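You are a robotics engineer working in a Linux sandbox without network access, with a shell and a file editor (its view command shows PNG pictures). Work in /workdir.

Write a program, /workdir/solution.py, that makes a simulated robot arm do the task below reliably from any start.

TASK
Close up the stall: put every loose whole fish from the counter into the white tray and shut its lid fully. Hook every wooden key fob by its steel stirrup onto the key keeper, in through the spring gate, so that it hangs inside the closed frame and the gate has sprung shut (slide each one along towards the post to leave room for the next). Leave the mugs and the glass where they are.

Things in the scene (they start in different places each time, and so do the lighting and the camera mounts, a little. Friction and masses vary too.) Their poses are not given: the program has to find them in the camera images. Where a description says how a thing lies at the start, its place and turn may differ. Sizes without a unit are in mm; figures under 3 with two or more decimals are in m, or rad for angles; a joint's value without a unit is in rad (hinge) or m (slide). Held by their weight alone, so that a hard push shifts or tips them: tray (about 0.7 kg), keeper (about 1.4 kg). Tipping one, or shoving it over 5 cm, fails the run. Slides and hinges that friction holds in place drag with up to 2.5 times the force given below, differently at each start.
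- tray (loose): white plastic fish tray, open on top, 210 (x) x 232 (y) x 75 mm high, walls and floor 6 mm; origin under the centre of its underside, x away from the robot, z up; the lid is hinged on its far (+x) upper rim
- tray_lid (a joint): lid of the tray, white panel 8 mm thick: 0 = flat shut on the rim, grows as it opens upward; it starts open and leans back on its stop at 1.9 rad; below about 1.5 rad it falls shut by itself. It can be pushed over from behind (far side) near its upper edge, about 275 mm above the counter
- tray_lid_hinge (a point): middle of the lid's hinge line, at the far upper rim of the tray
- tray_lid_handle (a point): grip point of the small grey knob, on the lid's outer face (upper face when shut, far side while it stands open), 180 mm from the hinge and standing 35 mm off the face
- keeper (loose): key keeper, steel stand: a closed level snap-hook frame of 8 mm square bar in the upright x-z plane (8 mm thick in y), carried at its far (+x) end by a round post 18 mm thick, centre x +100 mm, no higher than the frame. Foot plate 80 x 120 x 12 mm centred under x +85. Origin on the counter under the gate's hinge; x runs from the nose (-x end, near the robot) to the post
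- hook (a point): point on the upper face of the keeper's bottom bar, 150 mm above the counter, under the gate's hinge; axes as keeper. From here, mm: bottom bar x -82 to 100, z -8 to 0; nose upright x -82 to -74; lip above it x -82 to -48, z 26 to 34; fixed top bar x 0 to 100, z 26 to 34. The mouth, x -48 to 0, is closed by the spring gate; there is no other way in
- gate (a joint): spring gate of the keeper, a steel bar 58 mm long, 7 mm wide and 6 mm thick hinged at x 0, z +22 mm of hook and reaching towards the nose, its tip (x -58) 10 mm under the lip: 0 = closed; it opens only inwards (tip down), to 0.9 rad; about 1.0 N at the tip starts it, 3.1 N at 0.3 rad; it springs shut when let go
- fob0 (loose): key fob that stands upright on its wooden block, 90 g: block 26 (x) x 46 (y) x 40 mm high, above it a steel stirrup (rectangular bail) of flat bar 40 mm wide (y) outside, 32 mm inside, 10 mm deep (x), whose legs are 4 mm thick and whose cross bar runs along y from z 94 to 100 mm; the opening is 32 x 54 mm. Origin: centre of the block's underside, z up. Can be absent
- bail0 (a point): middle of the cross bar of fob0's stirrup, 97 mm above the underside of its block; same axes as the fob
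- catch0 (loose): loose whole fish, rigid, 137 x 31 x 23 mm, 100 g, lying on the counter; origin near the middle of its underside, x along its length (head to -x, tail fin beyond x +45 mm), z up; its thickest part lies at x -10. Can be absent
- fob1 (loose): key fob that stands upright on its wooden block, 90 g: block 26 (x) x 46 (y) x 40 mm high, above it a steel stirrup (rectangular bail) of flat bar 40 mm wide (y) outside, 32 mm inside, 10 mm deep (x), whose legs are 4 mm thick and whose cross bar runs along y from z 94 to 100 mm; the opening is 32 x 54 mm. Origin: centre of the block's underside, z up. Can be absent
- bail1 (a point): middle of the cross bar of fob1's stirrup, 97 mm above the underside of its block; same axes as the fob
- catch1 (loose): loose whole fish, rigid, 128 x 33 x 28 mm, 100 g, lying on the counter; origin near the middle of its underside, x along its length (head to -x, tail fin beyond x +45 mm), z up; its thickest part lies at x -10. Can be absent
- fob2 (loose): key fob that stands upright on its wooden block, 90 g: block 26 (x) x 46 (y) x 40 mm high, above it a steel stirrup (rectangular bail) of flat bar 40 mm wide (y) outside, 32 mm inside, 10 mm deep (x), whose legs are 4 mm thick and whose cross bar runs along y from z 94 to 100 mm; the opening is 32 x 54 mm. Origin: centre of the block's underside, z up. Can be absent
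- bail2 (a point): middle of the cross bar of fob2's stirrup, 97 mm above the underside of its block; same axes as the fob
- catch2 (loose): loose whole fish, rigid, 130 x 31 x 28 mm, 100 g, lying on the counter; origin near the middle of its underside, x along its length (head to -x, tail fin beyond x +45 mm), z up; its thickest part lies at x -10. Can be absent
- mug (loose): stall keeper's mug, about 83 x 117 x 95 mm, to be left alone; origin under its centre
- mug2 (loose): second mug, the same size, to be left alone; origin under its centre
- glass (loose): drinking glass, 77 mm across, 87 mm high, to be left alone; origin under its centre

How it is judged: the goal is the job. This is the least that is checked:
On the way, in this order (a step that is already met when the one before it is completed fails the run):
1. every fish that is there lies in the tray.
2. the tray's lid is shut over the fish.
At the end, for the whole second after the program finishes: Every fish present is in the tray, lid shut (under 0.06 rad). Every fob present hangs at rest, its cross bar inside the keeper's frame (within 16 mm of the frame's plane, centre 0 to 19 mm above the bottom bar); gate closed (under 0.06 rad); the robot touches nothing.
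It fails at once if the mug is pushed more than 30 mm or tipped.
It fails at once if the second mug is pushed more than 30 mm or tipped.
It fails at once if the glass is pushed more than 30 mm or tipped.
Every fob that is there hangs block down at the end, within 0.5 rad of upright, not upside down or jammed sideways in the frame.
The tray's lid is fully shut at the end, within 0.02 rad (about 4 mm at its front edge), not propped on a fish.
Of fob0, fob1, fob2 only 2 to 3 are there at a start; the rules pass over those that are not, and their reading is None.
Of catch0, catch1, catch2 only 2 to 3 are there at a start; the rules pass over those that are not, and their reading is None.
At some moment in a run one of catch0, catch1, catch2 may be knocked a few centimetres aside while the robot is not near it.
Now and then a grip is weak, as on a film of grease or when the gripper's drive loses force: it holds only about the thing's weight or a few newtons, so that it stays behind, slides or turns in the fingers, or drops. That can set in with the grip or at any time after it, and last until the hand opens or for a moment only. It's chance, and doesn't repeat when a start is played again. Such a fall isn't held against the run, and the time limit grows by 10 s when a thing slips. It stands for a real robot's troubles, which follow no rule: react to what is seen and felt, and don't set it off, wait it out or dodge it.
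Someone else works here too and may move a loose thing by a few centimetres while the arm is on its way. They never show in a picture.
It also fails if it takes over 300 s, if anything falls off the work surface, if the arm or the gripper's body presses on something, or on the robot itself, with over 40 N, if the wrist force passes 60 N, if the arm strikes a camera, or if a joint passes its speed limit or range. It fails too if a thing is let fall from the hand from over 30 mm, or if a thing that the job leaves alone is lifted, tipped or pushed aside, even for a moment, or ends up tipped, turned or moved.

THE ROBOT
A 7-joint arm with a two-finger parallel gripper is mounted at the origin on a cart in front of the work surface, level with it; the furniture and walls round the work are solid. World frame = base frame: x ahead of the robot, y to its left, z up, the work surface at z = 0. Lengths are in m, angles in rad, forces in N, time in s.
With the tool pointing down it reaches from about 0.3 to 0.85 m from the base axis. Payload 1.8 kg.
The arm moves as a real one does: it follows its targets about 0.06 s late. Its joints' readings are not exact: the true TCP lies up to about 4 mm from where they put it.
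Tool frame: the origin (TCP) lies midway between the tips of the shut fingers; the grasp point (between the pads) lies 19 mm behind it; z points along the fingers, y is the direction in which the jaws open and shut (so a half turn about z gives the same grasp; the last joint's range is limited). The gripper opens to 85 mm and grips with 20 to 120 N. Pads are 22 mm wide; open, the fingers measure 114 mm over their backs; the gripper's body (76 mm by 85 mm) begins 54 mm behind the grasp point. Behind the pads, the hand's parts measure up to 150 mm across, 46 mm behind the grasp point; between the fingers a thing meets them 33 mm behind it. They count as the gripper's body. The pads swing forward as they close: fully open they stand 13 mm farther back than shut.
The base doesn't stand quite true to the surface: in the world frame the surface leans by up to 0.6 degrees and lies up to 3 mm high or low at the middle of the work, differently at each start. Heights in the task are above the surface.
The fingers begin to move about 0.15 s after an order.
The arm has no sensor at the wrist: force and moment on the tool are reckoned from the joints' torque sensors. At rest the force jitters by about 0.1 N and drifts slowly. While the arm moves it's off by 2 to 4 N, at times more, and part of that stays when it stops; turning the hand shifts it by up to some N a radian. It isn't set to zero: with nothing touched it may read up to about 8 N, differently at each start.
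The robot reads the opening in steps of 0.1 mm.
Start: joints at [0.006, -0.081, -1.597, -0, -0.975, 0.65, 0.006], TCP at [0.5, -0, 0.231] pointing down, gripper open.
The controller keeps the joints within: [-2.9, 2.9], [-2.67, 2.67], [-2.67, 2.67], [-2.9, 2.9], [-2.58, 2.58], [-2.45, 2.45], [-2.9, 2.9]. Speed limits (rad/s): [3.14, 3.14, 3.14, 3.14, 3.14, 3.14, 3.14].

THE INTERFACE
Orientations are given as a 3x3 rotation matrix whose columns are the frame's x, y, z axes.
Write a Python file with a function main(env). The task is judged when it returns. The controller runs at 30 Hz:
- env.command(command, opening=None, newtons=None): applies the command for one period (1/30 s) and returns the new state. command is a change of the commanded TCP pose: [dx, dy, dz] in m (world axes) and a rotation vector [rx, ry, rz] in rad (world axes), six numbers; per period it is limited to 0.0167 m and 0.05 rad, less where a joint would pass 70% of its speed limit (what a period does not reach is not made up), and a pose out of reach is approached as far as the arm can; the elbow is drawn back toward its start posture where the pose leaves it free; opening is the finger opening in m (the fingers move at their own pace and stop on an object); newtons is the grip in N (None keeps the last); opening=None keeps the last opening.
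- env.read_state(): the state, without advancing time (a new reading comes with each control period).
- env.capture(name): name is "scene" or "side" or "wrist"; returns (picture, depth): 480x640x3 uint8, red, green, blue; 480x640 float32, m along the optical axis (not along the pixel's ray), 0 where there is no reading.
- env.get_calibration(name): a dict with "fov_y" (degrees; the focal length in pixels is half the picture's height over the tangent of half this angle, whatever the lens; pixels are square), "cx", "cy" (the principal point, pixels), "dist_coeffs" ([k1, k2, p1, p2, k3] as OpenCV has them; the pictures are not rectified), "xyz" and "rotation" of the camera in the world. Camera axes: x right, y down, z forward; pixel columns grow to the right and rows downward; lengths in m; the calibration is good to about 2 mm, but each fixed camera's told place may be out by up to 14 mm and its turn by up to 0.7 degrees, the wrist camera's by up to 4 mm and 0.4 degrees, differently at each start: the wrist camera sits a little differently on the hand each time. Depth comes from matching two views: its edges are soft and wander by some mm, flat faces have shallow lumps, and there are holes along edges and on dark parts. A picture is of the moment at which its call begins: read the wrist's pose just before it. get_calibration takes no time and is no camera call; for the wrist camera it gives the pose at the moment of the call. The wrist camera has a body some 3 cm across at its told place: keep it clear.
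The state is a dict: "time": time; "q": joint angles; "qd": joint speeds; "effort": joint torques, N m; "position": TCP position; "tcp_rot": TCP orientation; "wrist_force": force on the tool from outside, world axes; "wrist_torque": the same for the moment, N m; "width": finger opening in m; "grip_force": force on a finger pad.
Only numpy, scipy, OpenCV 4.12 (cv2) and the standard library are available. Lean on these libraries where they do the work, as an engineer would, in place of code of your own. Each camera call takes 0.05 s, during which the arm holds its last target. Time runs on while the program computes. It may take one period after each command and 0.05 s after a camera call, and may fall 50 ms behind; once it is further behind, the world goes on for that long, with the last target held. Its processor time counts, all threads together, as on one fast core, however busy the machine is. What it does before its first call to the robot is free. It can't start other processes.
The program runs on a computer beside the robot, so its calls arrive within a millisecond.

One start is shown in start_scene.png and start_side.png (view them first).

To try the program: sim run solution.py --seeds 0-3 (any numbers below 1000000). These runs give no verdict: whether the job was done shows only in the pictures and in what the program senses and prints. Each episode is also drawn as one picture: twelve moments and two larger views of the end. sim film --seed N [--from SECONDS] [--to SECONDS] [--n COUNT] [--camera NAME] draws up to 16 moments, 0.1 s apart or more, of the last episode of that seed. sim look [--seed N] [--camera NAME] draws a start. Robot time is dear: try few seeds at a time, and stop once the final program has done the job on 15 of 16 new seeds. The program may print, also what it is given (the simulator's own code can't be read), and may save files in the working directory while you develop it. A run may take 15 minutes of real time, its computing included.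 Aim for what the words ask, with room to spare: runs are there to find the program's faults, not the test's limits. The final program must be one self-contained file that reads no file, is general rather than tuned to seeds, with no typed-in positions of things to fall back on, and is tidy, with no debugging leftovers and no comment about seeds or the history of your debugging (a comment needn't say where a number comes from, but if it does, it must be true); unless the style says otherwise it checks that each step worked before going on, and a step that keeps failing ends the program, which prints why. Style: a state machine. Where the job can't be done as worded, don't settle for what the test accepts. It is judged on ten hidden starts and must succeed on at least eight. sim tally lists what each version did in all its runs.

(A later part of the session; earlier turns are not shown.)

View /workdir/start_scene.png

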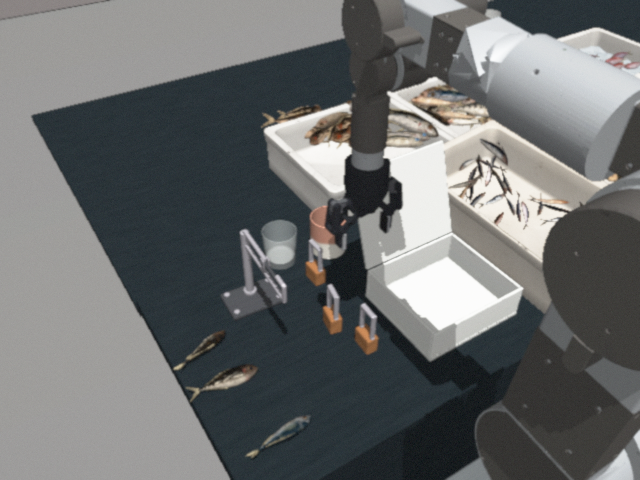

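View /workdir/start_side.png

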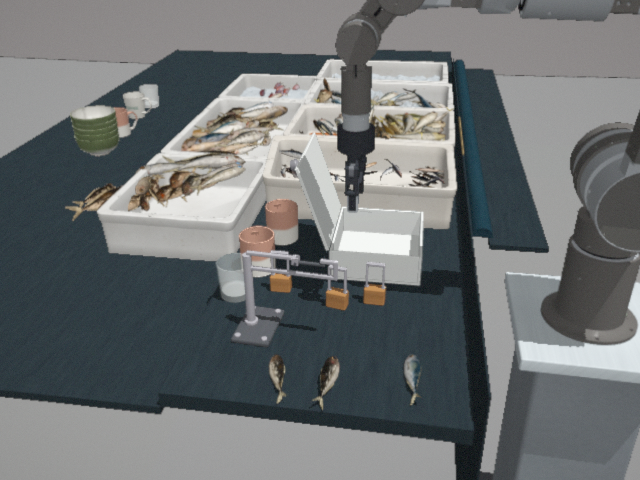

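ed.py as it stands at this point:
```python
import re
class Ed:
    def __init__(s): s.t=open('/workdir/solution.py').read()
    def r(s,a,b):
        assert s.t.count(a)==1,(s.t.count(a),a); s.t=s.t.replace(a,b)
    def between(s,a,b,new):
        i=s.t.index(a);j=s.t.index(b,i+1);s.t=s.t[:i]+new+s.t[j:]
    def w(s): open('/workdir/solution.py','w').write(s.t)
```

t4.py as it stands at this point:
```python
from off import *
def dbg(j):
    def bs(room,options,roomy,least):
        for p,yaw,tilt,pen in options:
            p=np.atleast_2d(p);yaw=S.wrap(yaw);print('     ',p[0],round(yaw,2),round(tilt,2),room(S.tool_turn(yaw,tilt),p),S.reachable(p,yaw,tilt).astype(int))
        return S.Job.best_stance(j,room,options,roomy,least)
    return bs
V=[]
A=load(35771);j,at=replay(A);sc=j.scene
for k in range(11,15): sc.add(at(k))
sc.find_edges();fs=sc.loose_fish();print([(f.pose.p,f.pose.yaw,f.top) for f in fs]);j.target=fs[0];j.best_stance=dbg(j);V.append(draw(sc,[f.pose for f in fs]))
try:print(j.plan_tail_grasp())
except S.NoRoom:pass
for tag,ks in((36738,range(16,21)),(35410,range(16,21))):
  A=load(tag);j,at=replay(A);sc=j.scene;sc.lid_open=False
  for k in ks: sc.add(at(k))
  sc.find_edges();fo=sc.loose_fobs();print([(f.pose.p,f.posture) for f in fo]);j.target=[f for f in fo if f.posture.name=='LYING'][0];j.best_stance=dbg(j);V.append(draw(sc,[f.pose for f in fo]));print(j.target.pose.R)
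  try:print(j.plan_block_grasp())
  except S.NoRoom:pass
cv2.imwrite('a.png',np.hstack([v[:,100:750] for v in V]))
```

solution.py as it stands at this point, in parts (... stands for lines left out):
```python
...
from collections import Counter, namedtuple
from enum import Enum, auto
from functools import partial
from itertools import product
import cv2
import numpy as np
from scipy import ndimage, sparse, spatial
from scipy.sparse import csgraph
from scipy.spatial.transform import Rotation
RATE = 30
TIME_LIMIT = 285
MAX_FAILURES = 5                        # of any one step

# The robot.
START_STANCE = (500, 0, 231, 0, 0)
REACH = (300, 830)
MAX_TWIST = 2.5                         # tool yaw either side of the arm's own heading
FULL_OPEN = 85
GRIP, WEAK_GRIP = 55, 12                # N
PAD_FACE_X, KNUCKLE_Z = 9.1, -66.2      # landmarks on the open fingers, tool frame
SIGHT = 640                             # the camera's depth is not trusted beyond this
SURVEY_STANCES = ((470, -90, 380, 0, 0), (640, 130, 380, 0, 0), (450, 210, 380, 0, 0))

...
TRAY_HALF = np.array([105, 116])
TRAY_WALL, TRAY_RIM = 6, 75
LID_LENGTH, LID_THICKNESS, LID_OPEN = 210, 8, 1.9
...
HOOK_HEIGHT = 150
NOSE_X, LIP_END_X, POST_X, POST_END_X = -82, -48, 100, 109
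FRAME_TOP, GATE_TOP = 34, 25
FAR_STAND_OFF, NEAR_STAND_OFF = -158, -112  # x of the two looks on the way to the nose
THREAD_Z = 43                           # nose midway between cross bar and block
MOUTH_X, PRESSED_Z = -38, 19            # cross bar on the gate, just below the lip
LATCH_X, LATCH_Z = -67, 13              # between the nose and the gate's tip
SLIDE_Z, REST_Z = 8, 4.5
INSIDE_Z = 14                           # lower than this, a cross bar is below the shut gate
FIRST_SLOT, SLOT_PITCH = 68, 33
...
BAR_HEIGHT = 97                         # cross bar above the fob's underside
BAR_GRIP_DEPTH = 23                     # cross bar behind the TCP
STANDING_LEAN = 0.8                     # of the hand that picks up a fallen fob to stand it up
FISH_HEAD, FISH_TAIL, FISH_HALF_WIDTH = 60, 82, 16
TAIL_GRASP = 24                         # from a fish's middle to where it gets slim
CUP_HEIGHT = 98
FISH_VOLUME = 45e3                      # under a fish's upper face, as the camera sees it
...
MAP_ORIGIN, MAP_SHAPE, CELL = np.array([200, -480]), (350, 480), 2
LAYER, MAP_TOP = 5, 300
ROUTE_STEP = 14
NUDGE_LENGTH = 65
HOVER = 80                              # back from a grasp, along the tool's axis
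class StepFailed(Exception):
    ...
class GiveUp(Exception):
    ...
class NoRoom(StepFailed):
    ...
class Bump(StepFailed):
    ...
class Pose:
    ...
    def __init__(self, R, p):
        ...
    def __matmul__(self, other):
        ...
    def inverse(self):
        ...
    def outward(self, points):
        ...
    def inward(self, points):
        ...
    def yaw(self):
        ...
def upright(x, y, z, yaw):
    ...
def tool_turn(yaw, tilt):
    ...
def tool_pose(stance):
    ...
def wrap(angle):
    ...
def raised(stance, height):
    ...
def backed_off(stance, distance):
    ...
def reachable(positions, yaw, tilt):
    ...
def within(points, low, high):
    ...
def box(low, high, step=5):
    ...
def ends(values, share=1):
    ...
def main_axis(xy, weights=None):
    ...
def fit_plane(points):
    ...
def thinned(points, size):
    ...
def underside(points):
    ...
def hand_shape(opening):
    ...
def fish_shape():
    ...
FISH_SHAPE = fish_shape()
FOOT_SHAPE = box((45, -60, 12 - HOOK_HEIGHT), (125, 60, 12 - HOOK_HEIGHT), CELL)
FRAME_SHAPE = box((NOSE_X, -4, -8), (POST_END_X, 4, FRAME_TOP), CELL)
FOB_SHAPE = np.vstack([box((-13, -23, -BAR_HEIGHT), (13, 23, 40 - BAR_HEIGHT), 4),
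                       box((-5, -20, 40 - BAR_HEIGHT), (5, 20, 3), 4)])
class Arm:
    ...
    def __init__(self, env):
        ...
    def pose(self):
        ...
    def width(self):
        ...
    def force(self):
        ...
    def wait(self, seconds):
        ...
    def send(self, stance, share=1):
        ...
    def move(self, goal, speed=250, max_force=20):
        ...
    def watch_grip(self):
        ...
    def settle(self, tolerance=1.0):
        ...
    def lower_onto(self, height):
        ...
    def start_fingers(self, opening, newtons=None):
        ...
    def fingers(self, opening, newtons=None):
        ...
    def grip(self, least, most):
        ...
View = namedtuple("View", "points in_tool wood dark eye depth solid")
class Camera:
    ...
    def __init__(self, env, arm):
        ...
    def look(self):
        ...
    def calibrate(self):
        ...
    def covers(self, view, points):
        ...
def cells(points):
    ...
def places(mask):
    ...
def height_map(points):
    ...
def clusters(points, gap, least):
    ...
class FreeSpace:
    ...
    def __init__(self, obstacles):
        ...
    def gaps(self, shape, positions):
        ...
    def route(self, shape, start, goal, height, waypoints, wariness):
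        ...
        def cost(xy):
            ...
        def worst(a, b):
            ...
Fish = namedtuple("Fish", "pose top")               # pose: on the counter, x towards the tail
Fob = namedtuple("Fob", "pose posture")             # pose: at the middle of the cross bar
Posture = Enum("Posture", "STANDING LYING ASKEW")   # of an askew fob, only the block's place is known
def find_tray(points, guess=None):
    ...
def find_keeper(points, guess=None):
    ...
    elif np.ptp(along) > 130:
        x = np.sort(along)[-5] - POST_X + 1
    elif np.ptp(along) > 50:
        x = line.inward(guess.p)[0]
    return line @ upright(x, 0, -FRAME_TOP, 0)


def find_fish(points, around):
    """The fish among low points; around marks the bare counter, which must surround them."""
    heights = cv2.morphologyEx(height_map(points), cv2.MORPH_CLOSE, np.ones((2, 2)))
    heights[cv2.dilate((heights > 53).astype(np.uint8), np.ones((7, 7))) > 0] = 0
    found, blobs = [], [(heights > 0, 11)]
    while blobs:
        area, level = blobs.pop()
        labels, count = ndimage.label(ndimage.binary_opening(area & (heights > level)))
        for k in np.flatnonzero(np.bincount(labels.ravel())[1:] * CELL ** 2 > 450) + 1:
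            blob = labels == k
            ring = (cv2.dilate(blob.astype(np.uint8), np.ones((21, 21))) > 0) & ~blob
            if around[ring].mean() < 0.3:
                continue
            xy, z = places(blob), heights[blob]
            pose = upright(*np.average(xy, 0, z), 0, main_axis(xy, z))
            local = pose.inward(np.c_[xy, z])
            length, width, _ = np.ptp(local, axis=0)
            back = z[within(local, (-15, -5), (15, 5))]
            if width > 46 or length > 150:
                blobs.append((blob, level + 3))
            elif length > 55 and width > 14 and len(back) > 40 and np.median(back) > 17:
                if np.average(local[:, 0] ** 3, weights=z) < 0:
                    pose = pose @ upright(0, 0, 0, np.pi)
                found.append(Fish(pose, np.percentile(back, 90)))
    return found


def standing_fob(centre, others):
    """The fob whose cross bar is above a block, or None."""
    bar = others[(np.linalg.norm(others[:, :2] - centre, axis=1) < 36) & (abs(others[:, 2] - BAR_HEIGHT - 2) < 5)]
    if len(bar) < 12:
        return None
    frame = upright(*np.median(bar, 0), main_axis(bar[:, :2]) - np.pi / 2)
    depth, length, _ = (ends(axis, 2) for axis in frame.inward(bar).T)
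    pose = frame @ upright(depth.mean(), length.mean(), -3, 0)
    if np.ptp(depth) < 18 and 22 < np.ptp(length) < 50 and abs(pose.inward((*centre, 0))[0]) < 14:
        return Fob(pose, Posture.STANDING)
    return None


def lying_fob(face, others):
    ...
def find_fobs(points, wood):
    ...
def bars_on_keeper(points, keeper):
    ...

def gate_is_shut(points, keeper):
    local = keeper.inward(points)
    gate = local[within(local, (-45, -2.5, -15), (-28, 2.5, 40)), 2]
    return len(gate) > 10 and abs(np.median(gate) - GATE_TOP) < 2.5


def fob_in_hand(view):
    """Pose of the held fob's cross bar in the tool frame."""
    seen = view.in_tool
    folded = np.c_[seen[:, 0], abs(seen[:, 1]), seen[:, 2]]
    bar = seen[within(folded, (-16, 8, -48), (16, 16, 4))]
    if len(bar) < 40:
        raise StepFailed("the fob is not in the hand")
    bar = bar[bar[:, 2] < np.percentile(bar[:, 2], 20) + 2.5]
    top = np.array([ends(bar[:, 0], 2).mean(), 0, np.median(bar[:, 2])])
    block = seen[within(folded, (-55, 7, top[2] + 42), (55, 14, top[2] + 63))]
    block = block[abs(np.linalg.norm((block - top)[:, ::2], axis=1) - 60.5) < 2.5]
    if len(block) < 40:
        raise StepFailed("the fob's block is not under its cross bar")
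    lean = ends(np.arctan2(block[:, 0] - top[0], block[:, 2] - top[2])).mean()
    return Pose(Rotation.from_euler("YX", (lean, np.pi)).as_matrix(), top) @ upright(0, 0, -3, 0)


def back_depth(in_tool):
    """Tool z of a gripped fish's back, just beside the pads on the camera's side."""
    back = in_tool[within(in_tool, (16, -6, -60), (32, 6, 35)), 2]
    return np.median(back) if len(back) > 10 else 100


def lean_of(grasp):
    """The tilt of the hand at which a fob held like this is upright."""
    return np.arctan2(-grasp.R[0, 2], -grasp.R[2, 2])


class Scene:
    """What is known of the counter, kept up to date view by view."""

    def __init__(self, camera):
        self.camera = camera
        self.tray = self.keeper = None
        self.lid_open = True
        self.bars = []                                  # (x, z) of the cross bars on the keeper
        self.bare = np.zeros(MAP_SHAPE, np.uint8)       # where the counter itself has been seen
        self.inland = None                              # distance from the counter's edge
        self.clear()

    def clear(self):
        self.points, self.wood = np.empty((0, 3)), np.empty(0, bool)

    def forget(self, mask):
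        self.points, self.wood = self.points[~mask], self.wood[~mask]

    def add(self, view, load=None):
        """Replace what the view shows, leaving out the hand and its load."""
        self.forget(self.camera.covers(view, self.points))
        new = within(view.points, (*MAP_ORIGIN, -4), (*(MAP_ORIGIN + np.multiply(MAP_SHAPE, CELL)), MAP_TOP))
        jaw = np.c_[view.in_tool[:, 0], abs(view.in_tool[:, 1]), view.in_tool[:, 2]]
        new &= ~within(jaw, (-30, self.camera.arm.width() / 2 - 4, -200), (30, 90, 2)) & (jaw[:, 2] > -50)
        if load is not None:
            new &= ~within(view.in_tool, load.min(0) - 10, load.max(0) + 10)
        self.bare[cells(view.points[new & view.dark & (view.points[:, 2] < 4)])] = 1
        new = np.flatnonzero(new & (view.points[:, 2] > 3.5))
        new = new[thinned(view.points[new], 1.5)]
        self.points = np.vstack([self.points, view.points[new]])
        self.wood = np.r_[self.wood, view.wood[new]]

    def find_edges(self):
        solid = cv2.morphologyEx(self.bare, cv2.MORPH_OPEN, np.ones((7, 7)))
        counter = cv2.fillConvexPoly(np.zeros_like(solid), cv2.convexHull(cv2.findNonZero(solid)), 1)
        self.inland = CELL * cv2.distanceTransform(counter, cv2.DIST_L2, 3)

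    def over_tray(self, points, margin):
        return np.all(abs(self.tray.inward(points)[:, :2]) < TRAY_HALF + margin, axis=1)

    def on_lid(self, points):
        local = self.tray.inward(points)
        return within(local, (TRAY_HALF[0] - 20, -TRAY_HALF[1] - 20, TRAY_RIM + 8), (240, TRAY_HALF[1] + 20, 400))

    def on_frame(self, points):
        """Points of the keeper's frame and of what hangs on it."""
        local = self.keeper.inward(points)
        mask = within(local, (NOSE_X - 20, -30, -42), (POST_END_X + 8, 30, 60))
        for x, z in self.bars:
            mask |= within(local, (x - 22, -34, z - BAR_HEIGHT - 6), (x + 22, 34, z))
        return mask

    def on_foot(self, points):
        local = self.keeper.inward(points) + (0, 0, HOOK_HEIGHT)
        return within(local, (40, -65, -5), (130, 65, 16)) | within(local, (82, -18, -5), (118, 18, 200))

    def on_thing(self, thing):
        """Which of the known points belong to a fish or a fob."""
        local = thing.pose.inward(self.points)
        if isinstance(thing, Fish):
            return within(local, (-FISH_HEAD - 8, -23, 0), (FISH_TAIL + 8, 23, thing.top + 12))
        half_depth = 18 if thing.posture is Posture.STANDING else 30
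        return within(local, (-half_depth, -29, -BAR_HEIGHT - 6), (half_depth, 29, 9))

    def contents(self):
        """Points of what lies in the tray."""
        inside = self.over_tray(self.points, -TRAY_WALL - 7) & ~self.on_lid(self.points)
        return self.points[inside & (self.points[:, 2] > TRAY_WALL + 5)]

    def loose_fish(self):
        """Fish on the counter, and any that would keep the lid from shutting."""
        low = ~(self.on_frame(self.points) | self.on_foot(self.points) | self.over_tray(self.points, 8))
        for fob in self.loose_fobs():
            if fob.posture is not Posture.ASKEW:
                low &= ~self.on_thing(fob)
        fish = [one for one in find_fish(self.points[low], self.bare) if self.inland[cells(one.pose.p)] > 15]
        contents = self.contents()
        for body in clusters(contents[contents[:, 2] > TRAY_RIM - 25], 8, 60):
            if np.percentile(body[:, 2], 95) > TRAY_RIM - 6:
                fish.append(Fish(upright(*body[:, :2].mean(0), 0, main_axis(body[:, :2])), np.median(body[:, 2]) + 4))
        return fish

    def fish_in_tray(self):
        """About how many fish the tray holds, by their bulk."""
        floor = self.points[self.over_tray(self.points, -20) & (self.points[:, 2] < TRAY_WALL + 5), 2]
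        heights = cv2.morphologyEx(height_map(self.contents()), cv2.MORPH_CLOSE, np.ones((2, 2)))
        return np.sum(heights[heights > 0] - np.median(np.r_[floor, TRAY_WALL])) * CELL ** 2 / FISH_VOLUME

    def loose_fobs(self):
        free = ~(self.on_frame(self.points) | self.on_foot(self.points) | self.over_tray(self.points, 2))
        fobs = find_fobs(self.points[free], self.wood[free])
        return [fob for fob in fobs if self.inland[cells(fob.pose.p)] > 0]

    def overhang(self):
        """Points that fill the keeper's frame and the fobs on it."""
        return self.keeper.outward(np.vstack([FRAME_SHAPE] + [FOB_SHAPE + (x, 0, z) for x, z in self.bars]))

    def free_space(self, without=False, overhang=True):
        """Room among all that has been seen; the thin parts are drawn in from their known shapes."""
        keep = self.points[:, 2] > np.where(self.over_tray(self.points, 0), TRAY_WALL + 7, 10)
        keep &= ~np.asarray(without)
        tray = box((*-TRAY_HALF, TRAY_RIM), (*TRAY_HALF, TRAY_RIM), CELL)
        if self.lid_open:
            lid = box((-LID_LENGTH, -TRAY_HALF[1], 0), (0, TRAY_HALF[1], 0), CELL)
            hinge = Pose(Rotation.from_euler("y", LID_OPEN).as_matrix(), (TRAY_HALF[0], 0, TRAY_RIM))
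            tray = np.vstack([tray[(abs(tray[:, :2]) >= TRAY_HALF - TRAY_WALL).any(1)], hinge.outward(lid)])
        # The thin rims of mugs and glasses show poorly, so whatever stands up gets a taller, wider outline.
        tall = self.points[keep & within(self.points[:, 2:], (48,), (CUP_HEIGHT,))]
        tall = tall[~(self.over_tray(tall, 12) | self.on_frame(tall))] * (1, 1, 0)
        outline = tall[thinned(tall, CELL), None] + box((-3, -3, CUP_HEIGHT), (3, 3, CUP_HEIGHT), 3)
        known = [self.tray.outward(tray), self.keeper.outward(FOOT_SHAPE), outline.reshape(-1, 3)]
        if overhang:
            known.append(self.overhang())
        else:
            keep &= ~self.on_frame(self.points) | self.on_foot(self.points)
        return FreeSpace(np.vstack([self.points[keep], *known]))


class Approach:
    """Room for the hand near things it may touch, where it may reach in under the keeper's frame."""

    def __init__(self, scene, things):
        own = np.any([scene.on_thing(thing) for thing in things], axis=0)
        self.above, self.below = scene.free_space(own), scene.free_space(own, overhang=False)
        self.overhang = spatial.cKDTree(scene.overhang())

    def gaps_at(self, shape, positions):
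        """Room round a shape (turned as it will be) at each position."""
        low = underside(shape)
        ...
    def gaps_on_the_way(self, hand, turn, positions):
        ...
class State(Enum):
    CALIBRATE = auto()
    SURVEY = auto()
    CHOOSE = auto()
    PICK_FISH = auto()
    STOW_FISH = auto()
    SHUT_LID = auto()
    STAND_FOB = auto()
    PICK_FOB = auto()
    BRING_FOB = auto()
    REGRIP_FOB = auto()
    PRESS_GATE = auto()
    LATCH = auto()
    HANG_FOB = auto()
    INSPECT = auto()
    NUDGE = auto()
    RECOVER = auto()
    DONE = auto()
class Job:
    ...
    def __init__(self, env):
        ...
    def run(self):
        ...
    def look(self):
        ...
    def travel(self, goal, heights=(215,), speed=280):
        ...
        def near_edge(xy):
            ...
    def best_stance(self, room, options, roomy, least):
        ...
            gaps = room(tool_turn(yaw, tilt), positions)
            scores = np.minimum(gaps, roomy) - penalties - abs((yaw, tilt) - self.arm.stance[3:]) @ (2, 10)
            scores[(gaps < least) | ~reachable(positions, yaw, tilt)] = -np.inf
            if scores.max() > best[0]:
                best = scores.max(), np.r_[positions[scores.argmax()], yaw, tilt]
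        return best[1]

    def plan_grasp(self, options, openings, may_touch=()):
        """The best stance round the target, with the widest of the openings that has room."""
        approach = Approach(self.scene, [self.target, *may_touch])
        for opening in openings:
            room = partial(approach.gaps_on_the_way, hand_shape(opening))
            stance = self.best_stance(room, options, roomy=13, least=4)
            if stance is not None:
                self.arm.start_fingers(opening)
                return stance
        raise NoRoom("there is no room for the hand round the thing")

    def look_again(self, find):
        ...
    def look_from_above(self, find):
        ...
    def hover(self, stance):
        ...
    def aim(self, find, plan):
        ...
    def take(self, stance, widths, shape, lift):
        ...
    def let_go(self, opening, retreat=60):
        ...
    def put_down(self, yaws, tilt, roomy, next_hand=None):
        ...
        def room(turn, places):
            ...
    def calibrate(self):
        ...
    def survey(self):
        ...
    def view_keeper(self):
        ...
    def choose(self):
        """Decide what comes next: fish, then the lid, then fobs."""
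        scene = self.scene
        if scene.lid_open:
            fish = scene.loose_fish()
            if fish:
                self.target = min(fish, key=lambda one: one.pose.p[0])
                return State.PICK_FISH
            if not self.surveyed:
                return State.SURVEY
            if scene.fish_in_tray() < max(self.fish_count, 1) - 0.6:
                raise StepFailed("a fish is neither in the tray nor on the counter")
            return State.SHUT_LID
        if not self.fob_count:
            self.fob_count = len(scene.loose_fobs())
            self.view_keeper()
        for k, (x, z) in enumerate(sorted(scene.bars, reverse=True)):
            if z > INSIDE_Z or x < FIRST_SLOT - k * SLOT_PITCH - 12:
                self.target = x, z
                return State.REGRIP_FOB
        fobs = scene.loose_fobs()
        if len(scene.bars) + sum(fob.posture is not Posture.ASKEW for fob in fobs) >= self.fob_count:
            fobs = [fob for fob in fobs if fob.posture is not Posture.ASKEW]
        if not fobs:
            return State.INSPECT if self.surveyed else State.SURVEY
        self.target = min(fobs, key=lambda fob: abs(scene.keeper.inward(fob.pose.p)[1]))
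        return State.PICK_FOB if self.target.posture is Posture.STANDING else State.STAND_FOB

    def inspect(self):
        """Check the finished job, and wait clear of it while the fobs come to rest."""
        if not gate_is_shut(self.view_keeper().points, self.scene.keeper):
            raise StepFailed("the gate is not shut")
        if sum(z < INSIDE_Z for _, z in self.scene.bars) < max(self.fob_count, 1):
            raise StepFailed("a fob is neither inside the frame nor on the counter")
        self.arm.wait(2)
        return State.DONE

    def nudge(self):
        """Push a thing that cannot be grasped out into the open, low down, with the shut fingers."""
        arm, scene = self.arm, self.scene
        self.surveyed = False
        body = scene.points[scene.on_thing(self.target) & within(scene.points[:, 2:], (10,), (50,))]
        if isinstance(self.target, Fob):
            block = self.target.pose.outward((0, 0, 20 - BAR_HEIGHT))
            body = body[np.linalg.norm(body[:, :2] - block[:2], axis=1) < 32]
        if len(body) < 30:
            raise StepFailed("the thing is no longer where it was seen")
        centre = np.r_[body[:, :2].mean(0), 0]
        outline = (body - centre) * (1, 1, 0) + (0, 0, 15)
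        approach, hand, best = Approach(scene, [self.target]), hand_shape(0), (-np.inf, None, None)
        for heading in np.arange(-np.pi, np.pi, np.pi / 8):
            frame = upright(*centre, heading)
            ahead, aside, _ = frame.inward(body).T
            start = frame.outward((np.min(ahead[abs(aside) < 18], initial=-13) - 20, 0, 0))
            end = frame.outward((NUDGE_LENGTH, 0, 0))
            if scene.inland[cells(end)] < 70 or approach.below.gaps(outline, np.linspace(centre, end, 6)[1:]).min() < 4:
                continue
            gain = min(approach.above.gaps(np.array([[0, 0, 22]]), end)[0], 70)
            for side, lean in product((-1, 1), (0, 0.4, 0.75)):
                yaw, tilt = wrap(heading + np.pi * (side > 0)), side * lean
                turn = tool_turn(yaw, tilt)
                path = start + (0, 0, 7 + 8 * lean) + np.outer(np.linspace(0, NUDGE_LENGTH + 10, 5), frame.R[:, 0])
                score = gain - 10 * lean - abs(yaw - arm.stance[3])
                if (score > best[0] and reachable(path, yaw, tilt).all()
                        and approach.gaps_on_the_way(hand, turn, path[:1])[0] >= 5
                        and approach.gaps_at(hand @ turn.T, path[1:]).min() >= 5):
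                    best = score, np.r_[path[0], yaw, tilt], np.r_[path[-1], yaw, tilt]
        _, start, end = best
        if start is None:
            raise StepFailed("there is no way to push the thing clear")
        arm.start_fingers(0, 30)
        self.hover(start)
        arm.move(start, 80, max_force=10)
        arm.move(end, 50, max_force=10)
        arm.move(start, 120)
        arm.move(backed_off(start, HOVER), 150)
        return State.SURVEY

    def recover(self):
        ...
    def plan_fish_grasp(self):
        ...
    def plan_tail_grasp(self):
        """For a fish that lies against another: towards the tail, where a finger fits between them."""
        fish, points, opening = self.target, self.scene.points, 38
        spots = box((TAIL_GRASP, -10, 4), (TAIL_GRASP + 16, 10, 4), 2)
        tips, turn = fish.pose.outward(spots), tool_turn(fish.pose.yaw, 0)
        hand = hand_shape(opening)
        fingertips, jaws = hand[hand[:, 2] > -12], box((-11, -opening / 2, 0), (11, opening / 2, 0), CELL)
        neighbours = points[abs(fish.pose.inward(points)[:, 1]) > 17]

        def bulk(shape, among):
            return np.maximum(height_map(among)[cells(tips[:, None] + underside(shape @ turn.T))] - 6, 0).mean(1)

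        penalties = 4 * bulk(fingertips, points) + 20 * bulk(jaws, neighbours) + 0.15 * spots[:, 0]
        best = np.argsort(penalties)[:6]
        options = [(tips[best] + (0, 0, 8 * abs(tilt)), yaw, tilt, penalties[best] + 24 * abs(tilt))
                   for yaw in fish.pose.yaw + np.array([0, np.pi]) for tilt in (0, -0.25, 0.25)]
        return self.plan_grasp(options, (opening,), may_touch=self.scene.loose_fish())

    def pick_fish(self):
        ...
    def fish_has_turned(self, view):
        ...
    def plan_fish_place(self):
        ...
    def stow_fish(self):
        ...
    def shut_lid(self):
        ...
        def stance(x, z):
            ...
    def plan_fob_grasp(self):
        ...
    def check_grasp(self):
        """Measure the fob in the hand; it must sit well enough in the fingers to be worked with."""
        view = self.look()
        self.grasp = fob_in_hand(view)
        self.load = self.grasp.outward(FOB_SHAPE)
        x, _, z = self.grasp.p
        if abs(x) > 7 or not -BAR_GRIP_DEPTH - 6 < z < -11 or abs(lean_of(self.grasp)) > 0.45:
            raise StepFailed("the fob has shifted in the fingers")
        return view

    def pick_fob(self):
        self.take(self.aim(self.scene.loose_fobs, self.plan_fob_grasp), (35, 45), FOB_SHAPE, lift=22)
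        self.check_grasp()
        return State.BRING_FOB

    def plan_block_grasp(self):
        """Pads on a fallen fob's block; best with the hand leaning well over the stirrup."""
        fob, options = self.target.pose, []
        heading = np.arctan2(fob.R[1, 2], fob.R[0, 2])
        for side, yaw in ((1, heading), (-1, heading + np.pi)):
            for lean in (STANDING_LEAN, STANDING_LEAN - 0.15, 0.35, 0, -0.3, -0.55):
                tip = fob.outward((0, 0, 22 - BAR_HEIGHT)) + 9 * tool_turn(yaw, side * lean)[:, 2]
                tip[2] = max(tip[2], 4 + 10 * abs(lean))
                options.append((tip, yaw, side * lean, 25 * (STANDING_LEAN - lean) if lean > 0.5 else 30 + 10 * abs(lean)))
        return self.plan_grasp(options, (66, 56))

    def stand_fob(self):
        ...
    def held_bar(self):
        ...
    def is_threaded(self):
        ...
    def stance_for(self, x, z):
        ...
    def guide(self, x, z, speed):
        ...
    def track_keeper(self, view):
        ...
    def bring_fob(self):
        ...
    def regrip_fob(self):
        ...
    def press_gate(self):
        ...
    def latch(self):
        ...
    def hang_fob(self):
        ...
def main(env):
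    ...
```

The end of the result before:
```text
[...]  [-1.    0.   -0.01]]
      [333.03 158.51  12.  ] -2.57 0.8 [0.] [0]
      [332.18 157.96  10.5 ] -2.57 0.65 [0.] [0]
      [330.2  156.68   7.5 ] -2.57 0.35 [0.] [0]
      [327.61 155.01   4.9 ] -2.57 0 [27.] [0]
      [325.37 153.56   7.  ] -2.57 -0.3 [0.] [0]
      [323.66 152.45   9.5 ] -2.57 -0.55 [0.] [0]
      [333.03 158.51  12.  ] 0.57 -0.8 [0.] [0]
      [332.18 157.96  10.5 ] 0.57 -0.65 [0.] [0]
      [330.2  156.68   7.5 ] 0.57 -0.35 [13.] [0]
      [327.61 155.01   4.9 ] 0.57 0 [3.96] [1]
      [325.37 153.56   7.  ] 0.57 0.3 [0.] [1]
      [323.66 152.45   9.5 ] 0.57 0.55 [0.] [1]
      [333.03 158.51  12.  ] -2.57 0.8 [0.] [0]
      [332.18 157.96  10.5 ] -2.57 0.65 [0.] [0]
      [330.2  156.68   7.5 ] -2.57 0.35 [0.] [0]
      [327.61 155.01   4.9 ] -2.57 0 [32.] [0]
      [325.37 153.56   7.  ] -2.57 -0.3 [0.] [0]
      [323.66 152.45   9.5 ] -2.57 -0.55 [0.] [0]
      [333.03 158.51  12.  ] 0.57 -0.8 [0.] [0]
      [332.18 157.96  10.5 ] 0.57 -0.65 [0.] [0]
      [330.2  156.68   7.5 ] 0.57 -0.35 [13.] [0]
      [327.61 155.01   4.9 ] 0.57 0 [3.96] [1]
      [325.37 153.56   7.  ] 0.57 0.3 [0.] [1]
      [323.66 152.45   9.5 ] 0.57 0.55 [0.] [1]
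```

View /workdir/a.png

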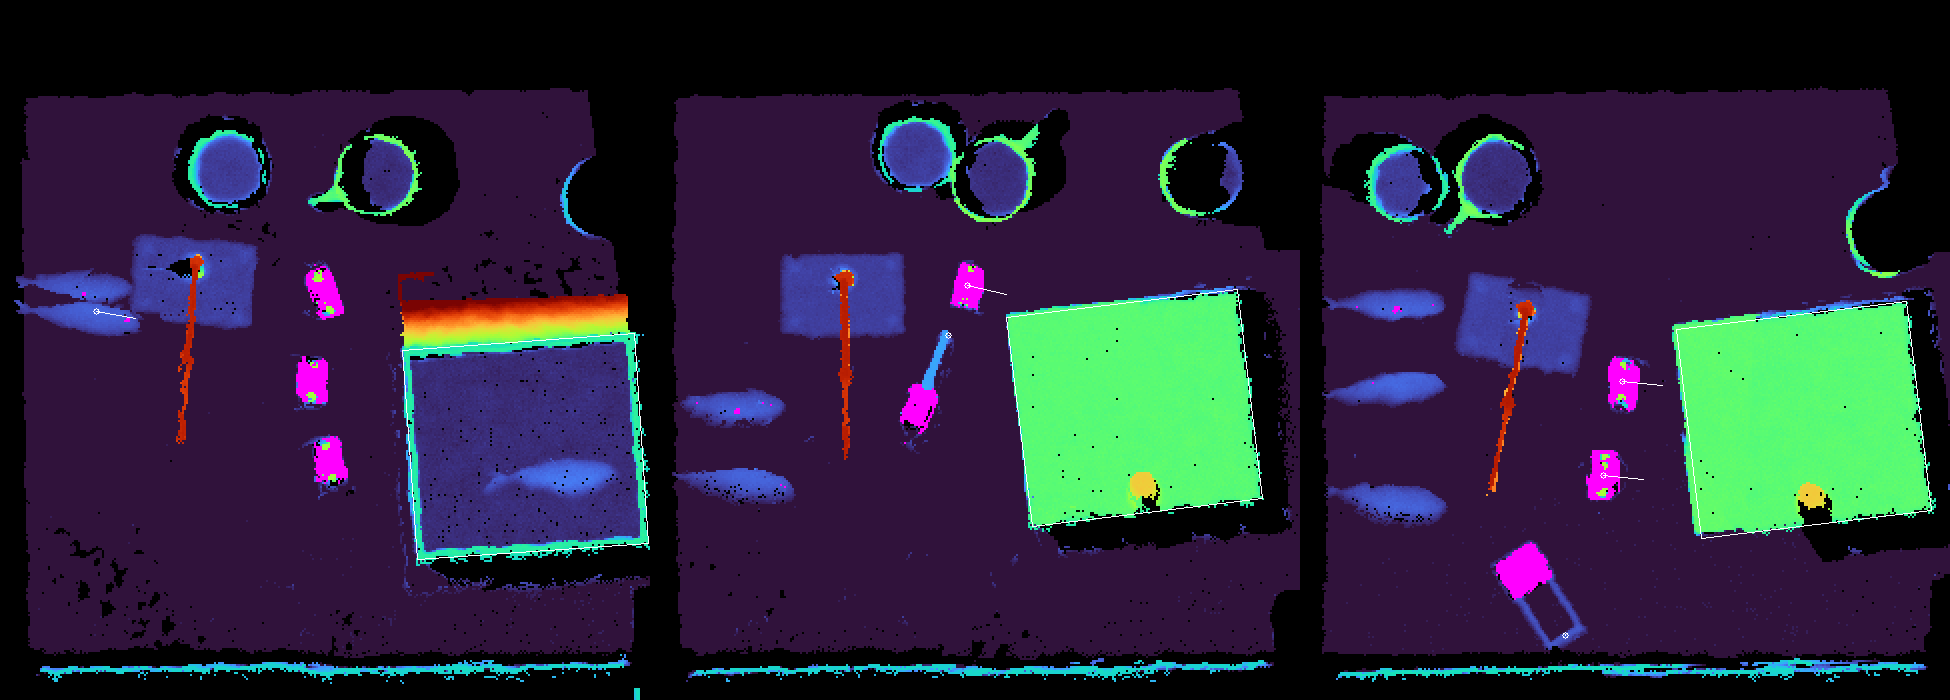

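```bash
cd /workdir; python3 - <<'E'
from ed import *
e=Ed()
e.between("def find_fish(","def standing_fob",'''def part_fish(heights, blob):
    """Masks of the single fish in a blob: each cell goes to the nearest of the ridges in it."""
    for level in np.arange(11, heights[blob].max() - 2, 1.5):
        labels = ndimage.label(ndimage.binary_opening(blob & (heights > level)))[0]
        ridges = [labels == k for k in np.flatnonzero(np.bincount(labels.ravel())[1:] * CELL ** 2 > 150) + 1]
        if len(ridges) > 1:
            xy, parts = places(blob), np.zeros(MAP_SHAPE, int)
            frames = [upright(*places(ridge).mean(0), 0, main_axis(places(ridge))) for ridge in ridges]
            parts[blob] = 1 + np.argmin([np.linalg.norm(frame.inward(np.c_[xy, 0 * xy[:, 0]]) * (0.2, 1, 0), axis=1)
                                         for frame in frames], axis=0)
            return [parts == k + 1 for k in range(len(ridges))]
    return []


def find_fish(points, bare):
    """The fish among low points; bare marks the counter, which must lie round them."""
    heights = cv2.morphologyEx(height_map(points), cv2.MORPH_CLOSE, np.ones((2, 2)))
    heights[cv2.dilate((heights > 53).astype(np.uint8), np.ones((7, 7))) > 0] = 0
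    labels = ndimage.label(ndimage.binary_opening(heights > 11))[0]
    found, blobs = [], [labels == k for k in np.flatnonzero(np.bincount(labels.ravel())[1:] * CELL ** 2 > 450) + 1]
    while blobs:
        blob = blobs.pop()
        ring = (cv2.dilate(blob.astype(np.uint8), np.ones((21, 21))) > 0) & ~blob
        if blob.sum() < 50 or bare[ring].mean() < 0.25:
            continue
        xy, z = places(blob), heights[blob]
        pose = upright(*np.average(xy, 0, z), 0, main_axis(xy, z))
        local = pose.inward(np.c_[xy, z])
        length, width, _ = np.ptp(local, axis=0)
        back = z[within(local, (-15, -5), (15, 5))]
        if width > 48 or length > 155:
            blobs += part_fish(heights, blob)
        elif length > 55 and width > 14 and len(back) > 40 and np.median(back) > 17:
            if np.average(local[:, 0] ** 3, weights=z) < 0:     # the tail is the long, thin end
                pose = pose @ upright(0, 0, 0, np.pi)
            found.append(Fish(pose, np.percentile(back, 90)))
    return found


''')
e.r('''    def __init__(self, scene, things):
        own = np.any([scene.on_thing(thing) for thing in things], axis=0)
        self.above, self.below = scene.free_space(own), scene.free_space(own, overhang=False)''','''    def __init__(self, scene, touchable):
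        self.above, self.below = scene.free_space(touchable), scene.free_space(touchable, overhang=False)''')
e.r('''"""Room for the hand near things it may touch, where''','''"""Room for the hand near points it may touch, where''')
e.r("def plan_grasp(self, options, openings, may_touch=()):","def plan_grasp(self, options, openings, touchable=False):")
e.r("Approach(self.scene, [self.target, *may_touch])","Approach(self.scene, self.scene.on_thing(self.target) | touchable)")
e.r("may_touch=self.scene.loose_fish())","touchable=points[:, 2] < 36)")
e.r("MAX_TWIST = 2.5 ","MAX_TWIST = 2.65")
e.r("MAX_TWIST = 2.65","MAX_TWIST = 2.65".ljust(0))
e.r("0.35, 0, -0.3, -0.55):","0.35, 0.15, 0, -0.15, -0.35, -0.55):")
e.r("        return self.plan_grasp(options, (66, 56))","        width = 26 if fob.p[2] > 19 + 77 * fob.R[2, 2] else 46      # on its side, or flat\n        return self.plan_grasp(options, (width + 20, width + 11))")
e.r("if self.inland[cells(fob.pose.p)] > 0]","if self.inland[cells(block_of(fob))] > 10]")
e.r('''def back_depth(''','''def block_of(fob):
    return fob.pose.outward((0, 0, 20 - BAR_HEIGHT))


def back_depth(''')
e.r("            block = self.target.pose.outward((0, 0, 20 - BAR_HEIGHT))\n","")
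e.r("body[:, :2] - block[:2]","body[:, :2] - block_of(self.target)[:2]")
e.r("tip = fob.outward((0, 0, 22 - BAR_HEIGHT))","tip = block_of(self.target)")
e.r("        approach, hand, best = Approach(scene, [self.target]), hand_shape(0), (-np.inf, None, None)\n",
"        before, approach = Approach(scene, False), Approach(scene, scene.on_thing(self.target))\n        hand, best = hand_shape(0), (-np.inf, None, None)\n")
e.r('''                        and approach.gaps_on_the_way(hand, turn, path[:1])[0] >= 5
''','''                        and before.gaps_on_the_way(hand, turn, path[:1])[0] >= 4
                        and before.gaps_at(hand[hand[:, 2] < -50] @ turn.T, path[:1] + 10 * frame.R[:, 0])[0] >= 4
''')
e.r("initial=-13) - 20, 0, 0))","initial=-13) - 23, 0, 0))")
e.r("self.target = min(fobs, key=lambda fob: abs(scene.keeper.inward(fob.pose.p)[1]))","self.target = min(fobs, key=self.fob_order)")
e.r('''    def inspect(self):''','''    def fob_order(self, fob):
        """Nearest to the frame first, as it is in the way; but fallen ones farther out come last."""
        aside = abs(self.scene.keeper.inward(block_of(fob))[1])
        return aside > 45 and fob.posture is not Posture.STANDING, aside

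    def inspect(self):''')
e.r("def fob_in_hand(view):\n    \"\"\"Pose of the held fob's cross bar in the tool frame.\"\"\"","def fob_in_hand(view, lean):\n    \"\"\"Pose of the held fob's cross bar in the tool frame; lean stands where the keeper hides the block.\"\"\"")
e.r('''    if len(block) < 40:
        raise StepFailed("the fob's block is not under its cross bar")
    lean = ends(np.arctan2(block[:, 0] - top[0], block[:, 2] - top[2])).mean()
''','''    if len(block) > 40:
        edges = ends(np.arctan2(block[:, 0] - top[0], block[:, 2] - top[2]))
        lean = edges.mean() if np.ptp(edges) > 0.28 else lean
''')
e.r("self.grasp = fob_in_hand(view)","self.grasp = fob_in_hand(view, lean_of(self.grasp))")
e.r('''        self.take(self.aim(self.scene.loose_fobs, self.plan_fob_grasp), (35, 45), FOB_SHAPE, lift=22)
''','''        stance = self.aim(self.scene.loose_fobs, self.plan_fob_grasp)
        self.take(stance, (35, 45), FOB_SHAPE, lift=22)
        self.grasp = tool_pose(stance).inverse() @ self.target.pose
''')
e.w()
E
grep -n "MAX_TWIST =" solution.py; sed -i 's/j.best_stance=dbg(j);//' t4.py; cat >> t4.py <<'E'
import shutil
for ks in ([10],[14],[18],[22],[26],range(23,26)):
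  A=load(35771);j,at=replay(A);sc=j.scene
  for k in range(7,10): pass
  for k in list(range(11,14))+list(ks): sc.add(at(k))
  sc.find_edges();fs=sc.loose_fish();print([(f.pose.p[:2],round(f.pose.yaw,2)) for f in fs]);j.target=min(fs,key=lambda f:f.pose.p[0]);print('   ',j.target.pose.inward(j.plan_fish_grasp()[:3]))
A=load(33440);j,at=replay(A)
for k in (13,14,26,27,28,29,30,31,36):
  try: g=S.fob_in_hand(at(k),9e-2);print(k,g.p,S.lean_of(g))
  except S.StepFailed as e: print(e)
E
OPENBLAS_NUM_THREADS=1 python3 t4.py
```

```text
29:MAX_TWIST = 2.65                        # tool yaw either side of the arm's own heading
[(array([614.17, 296.08,   0.  ]), np.float64(1.4827756744186151), np.float32(22.202976)), (array([585.03, 289.7 ,   0.  ]), np.float64(1.4420070555054432), np.float32(23.000664))]
[627.65 335.04   4.     1.48   0.  ]
[(array([564.82,  81.05,  22.23]), <Posture.LYING: 2>), (array([614.4 ,  62.53,  96.12]), <Posture.STANDING: 1>)]
[[-0.01  0.39  0.92]
 [-0.02  0.92 -0.39]
 [-1.   -0.02 -0.  ]]
[492.68 111.61  13.55  -0.4    0.15]
[(array([264.63, 114.28,  12.99]), <Posture.LYING: 2>), (array([424.87,  76.44,  96.3 ]), <Posture.STANDING: 1>), (array([518.79,  57.36,  96.69]), <Posture.STANDING: 1>)]
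[[ 0.01  0.54 -0.84]
 [ 0.01 -0.84 -0.54]
 [-1.    0.   -0.01]]
[330.42 156.82   5.5    0.57  -0.15]
[(array([614.89, 295.41]), np.float64(1.54)), (array([584.61, 290.38]), np.float64(1.43))]
    [40. 10.  4.]
[(array([614.17, 296.08]), np.float64(1.48)), (array([585.03, 289.7 ]), np.float64(1.44))]
    [32. 10.  4.]
[(array([614.07, 295.98]), np.float64(1.48)), (array([584.86, 289.3 ]), np.float64(1.44))]
    [34. 10.  4.]
[(array([614.72, 296.23]), np.float64(1.48)), (array([585.09, 289.33]), np.float64(1.45))]
    [38. 10.  4.]
[(array([614.35, 296.25]), np.float64(1.48)), (array([584.7 , 288.91]), np.float64(1.44))]
    [38. 10.  4.]
[(array([612.38, 296.43]), np.float64(1.57)), (array([581.48, 289.02]), np.float64(1.44))]
    [36. 10.  4.]
13 [  0.96   0.   -23.26] -0.006648671575838636
14 [  0.68   0.   -23.32] -0.0015306394354517858
the fob is not in the hand
27 [  0.42   0.   -23.33] 0.0025507879615828677
28 [  0.41   0.   -23.35] 0.005302488516552267
29 [  0.42   0.   -23.3 ] 0.007144153022076493
30 [  0.56   0.   -23.33] -7.149436593760494e-05
31 [  0.34   0.   -23.32] -0.007706917934131419
36 [ -0.01   0.   -20.6 ] 0.09
```

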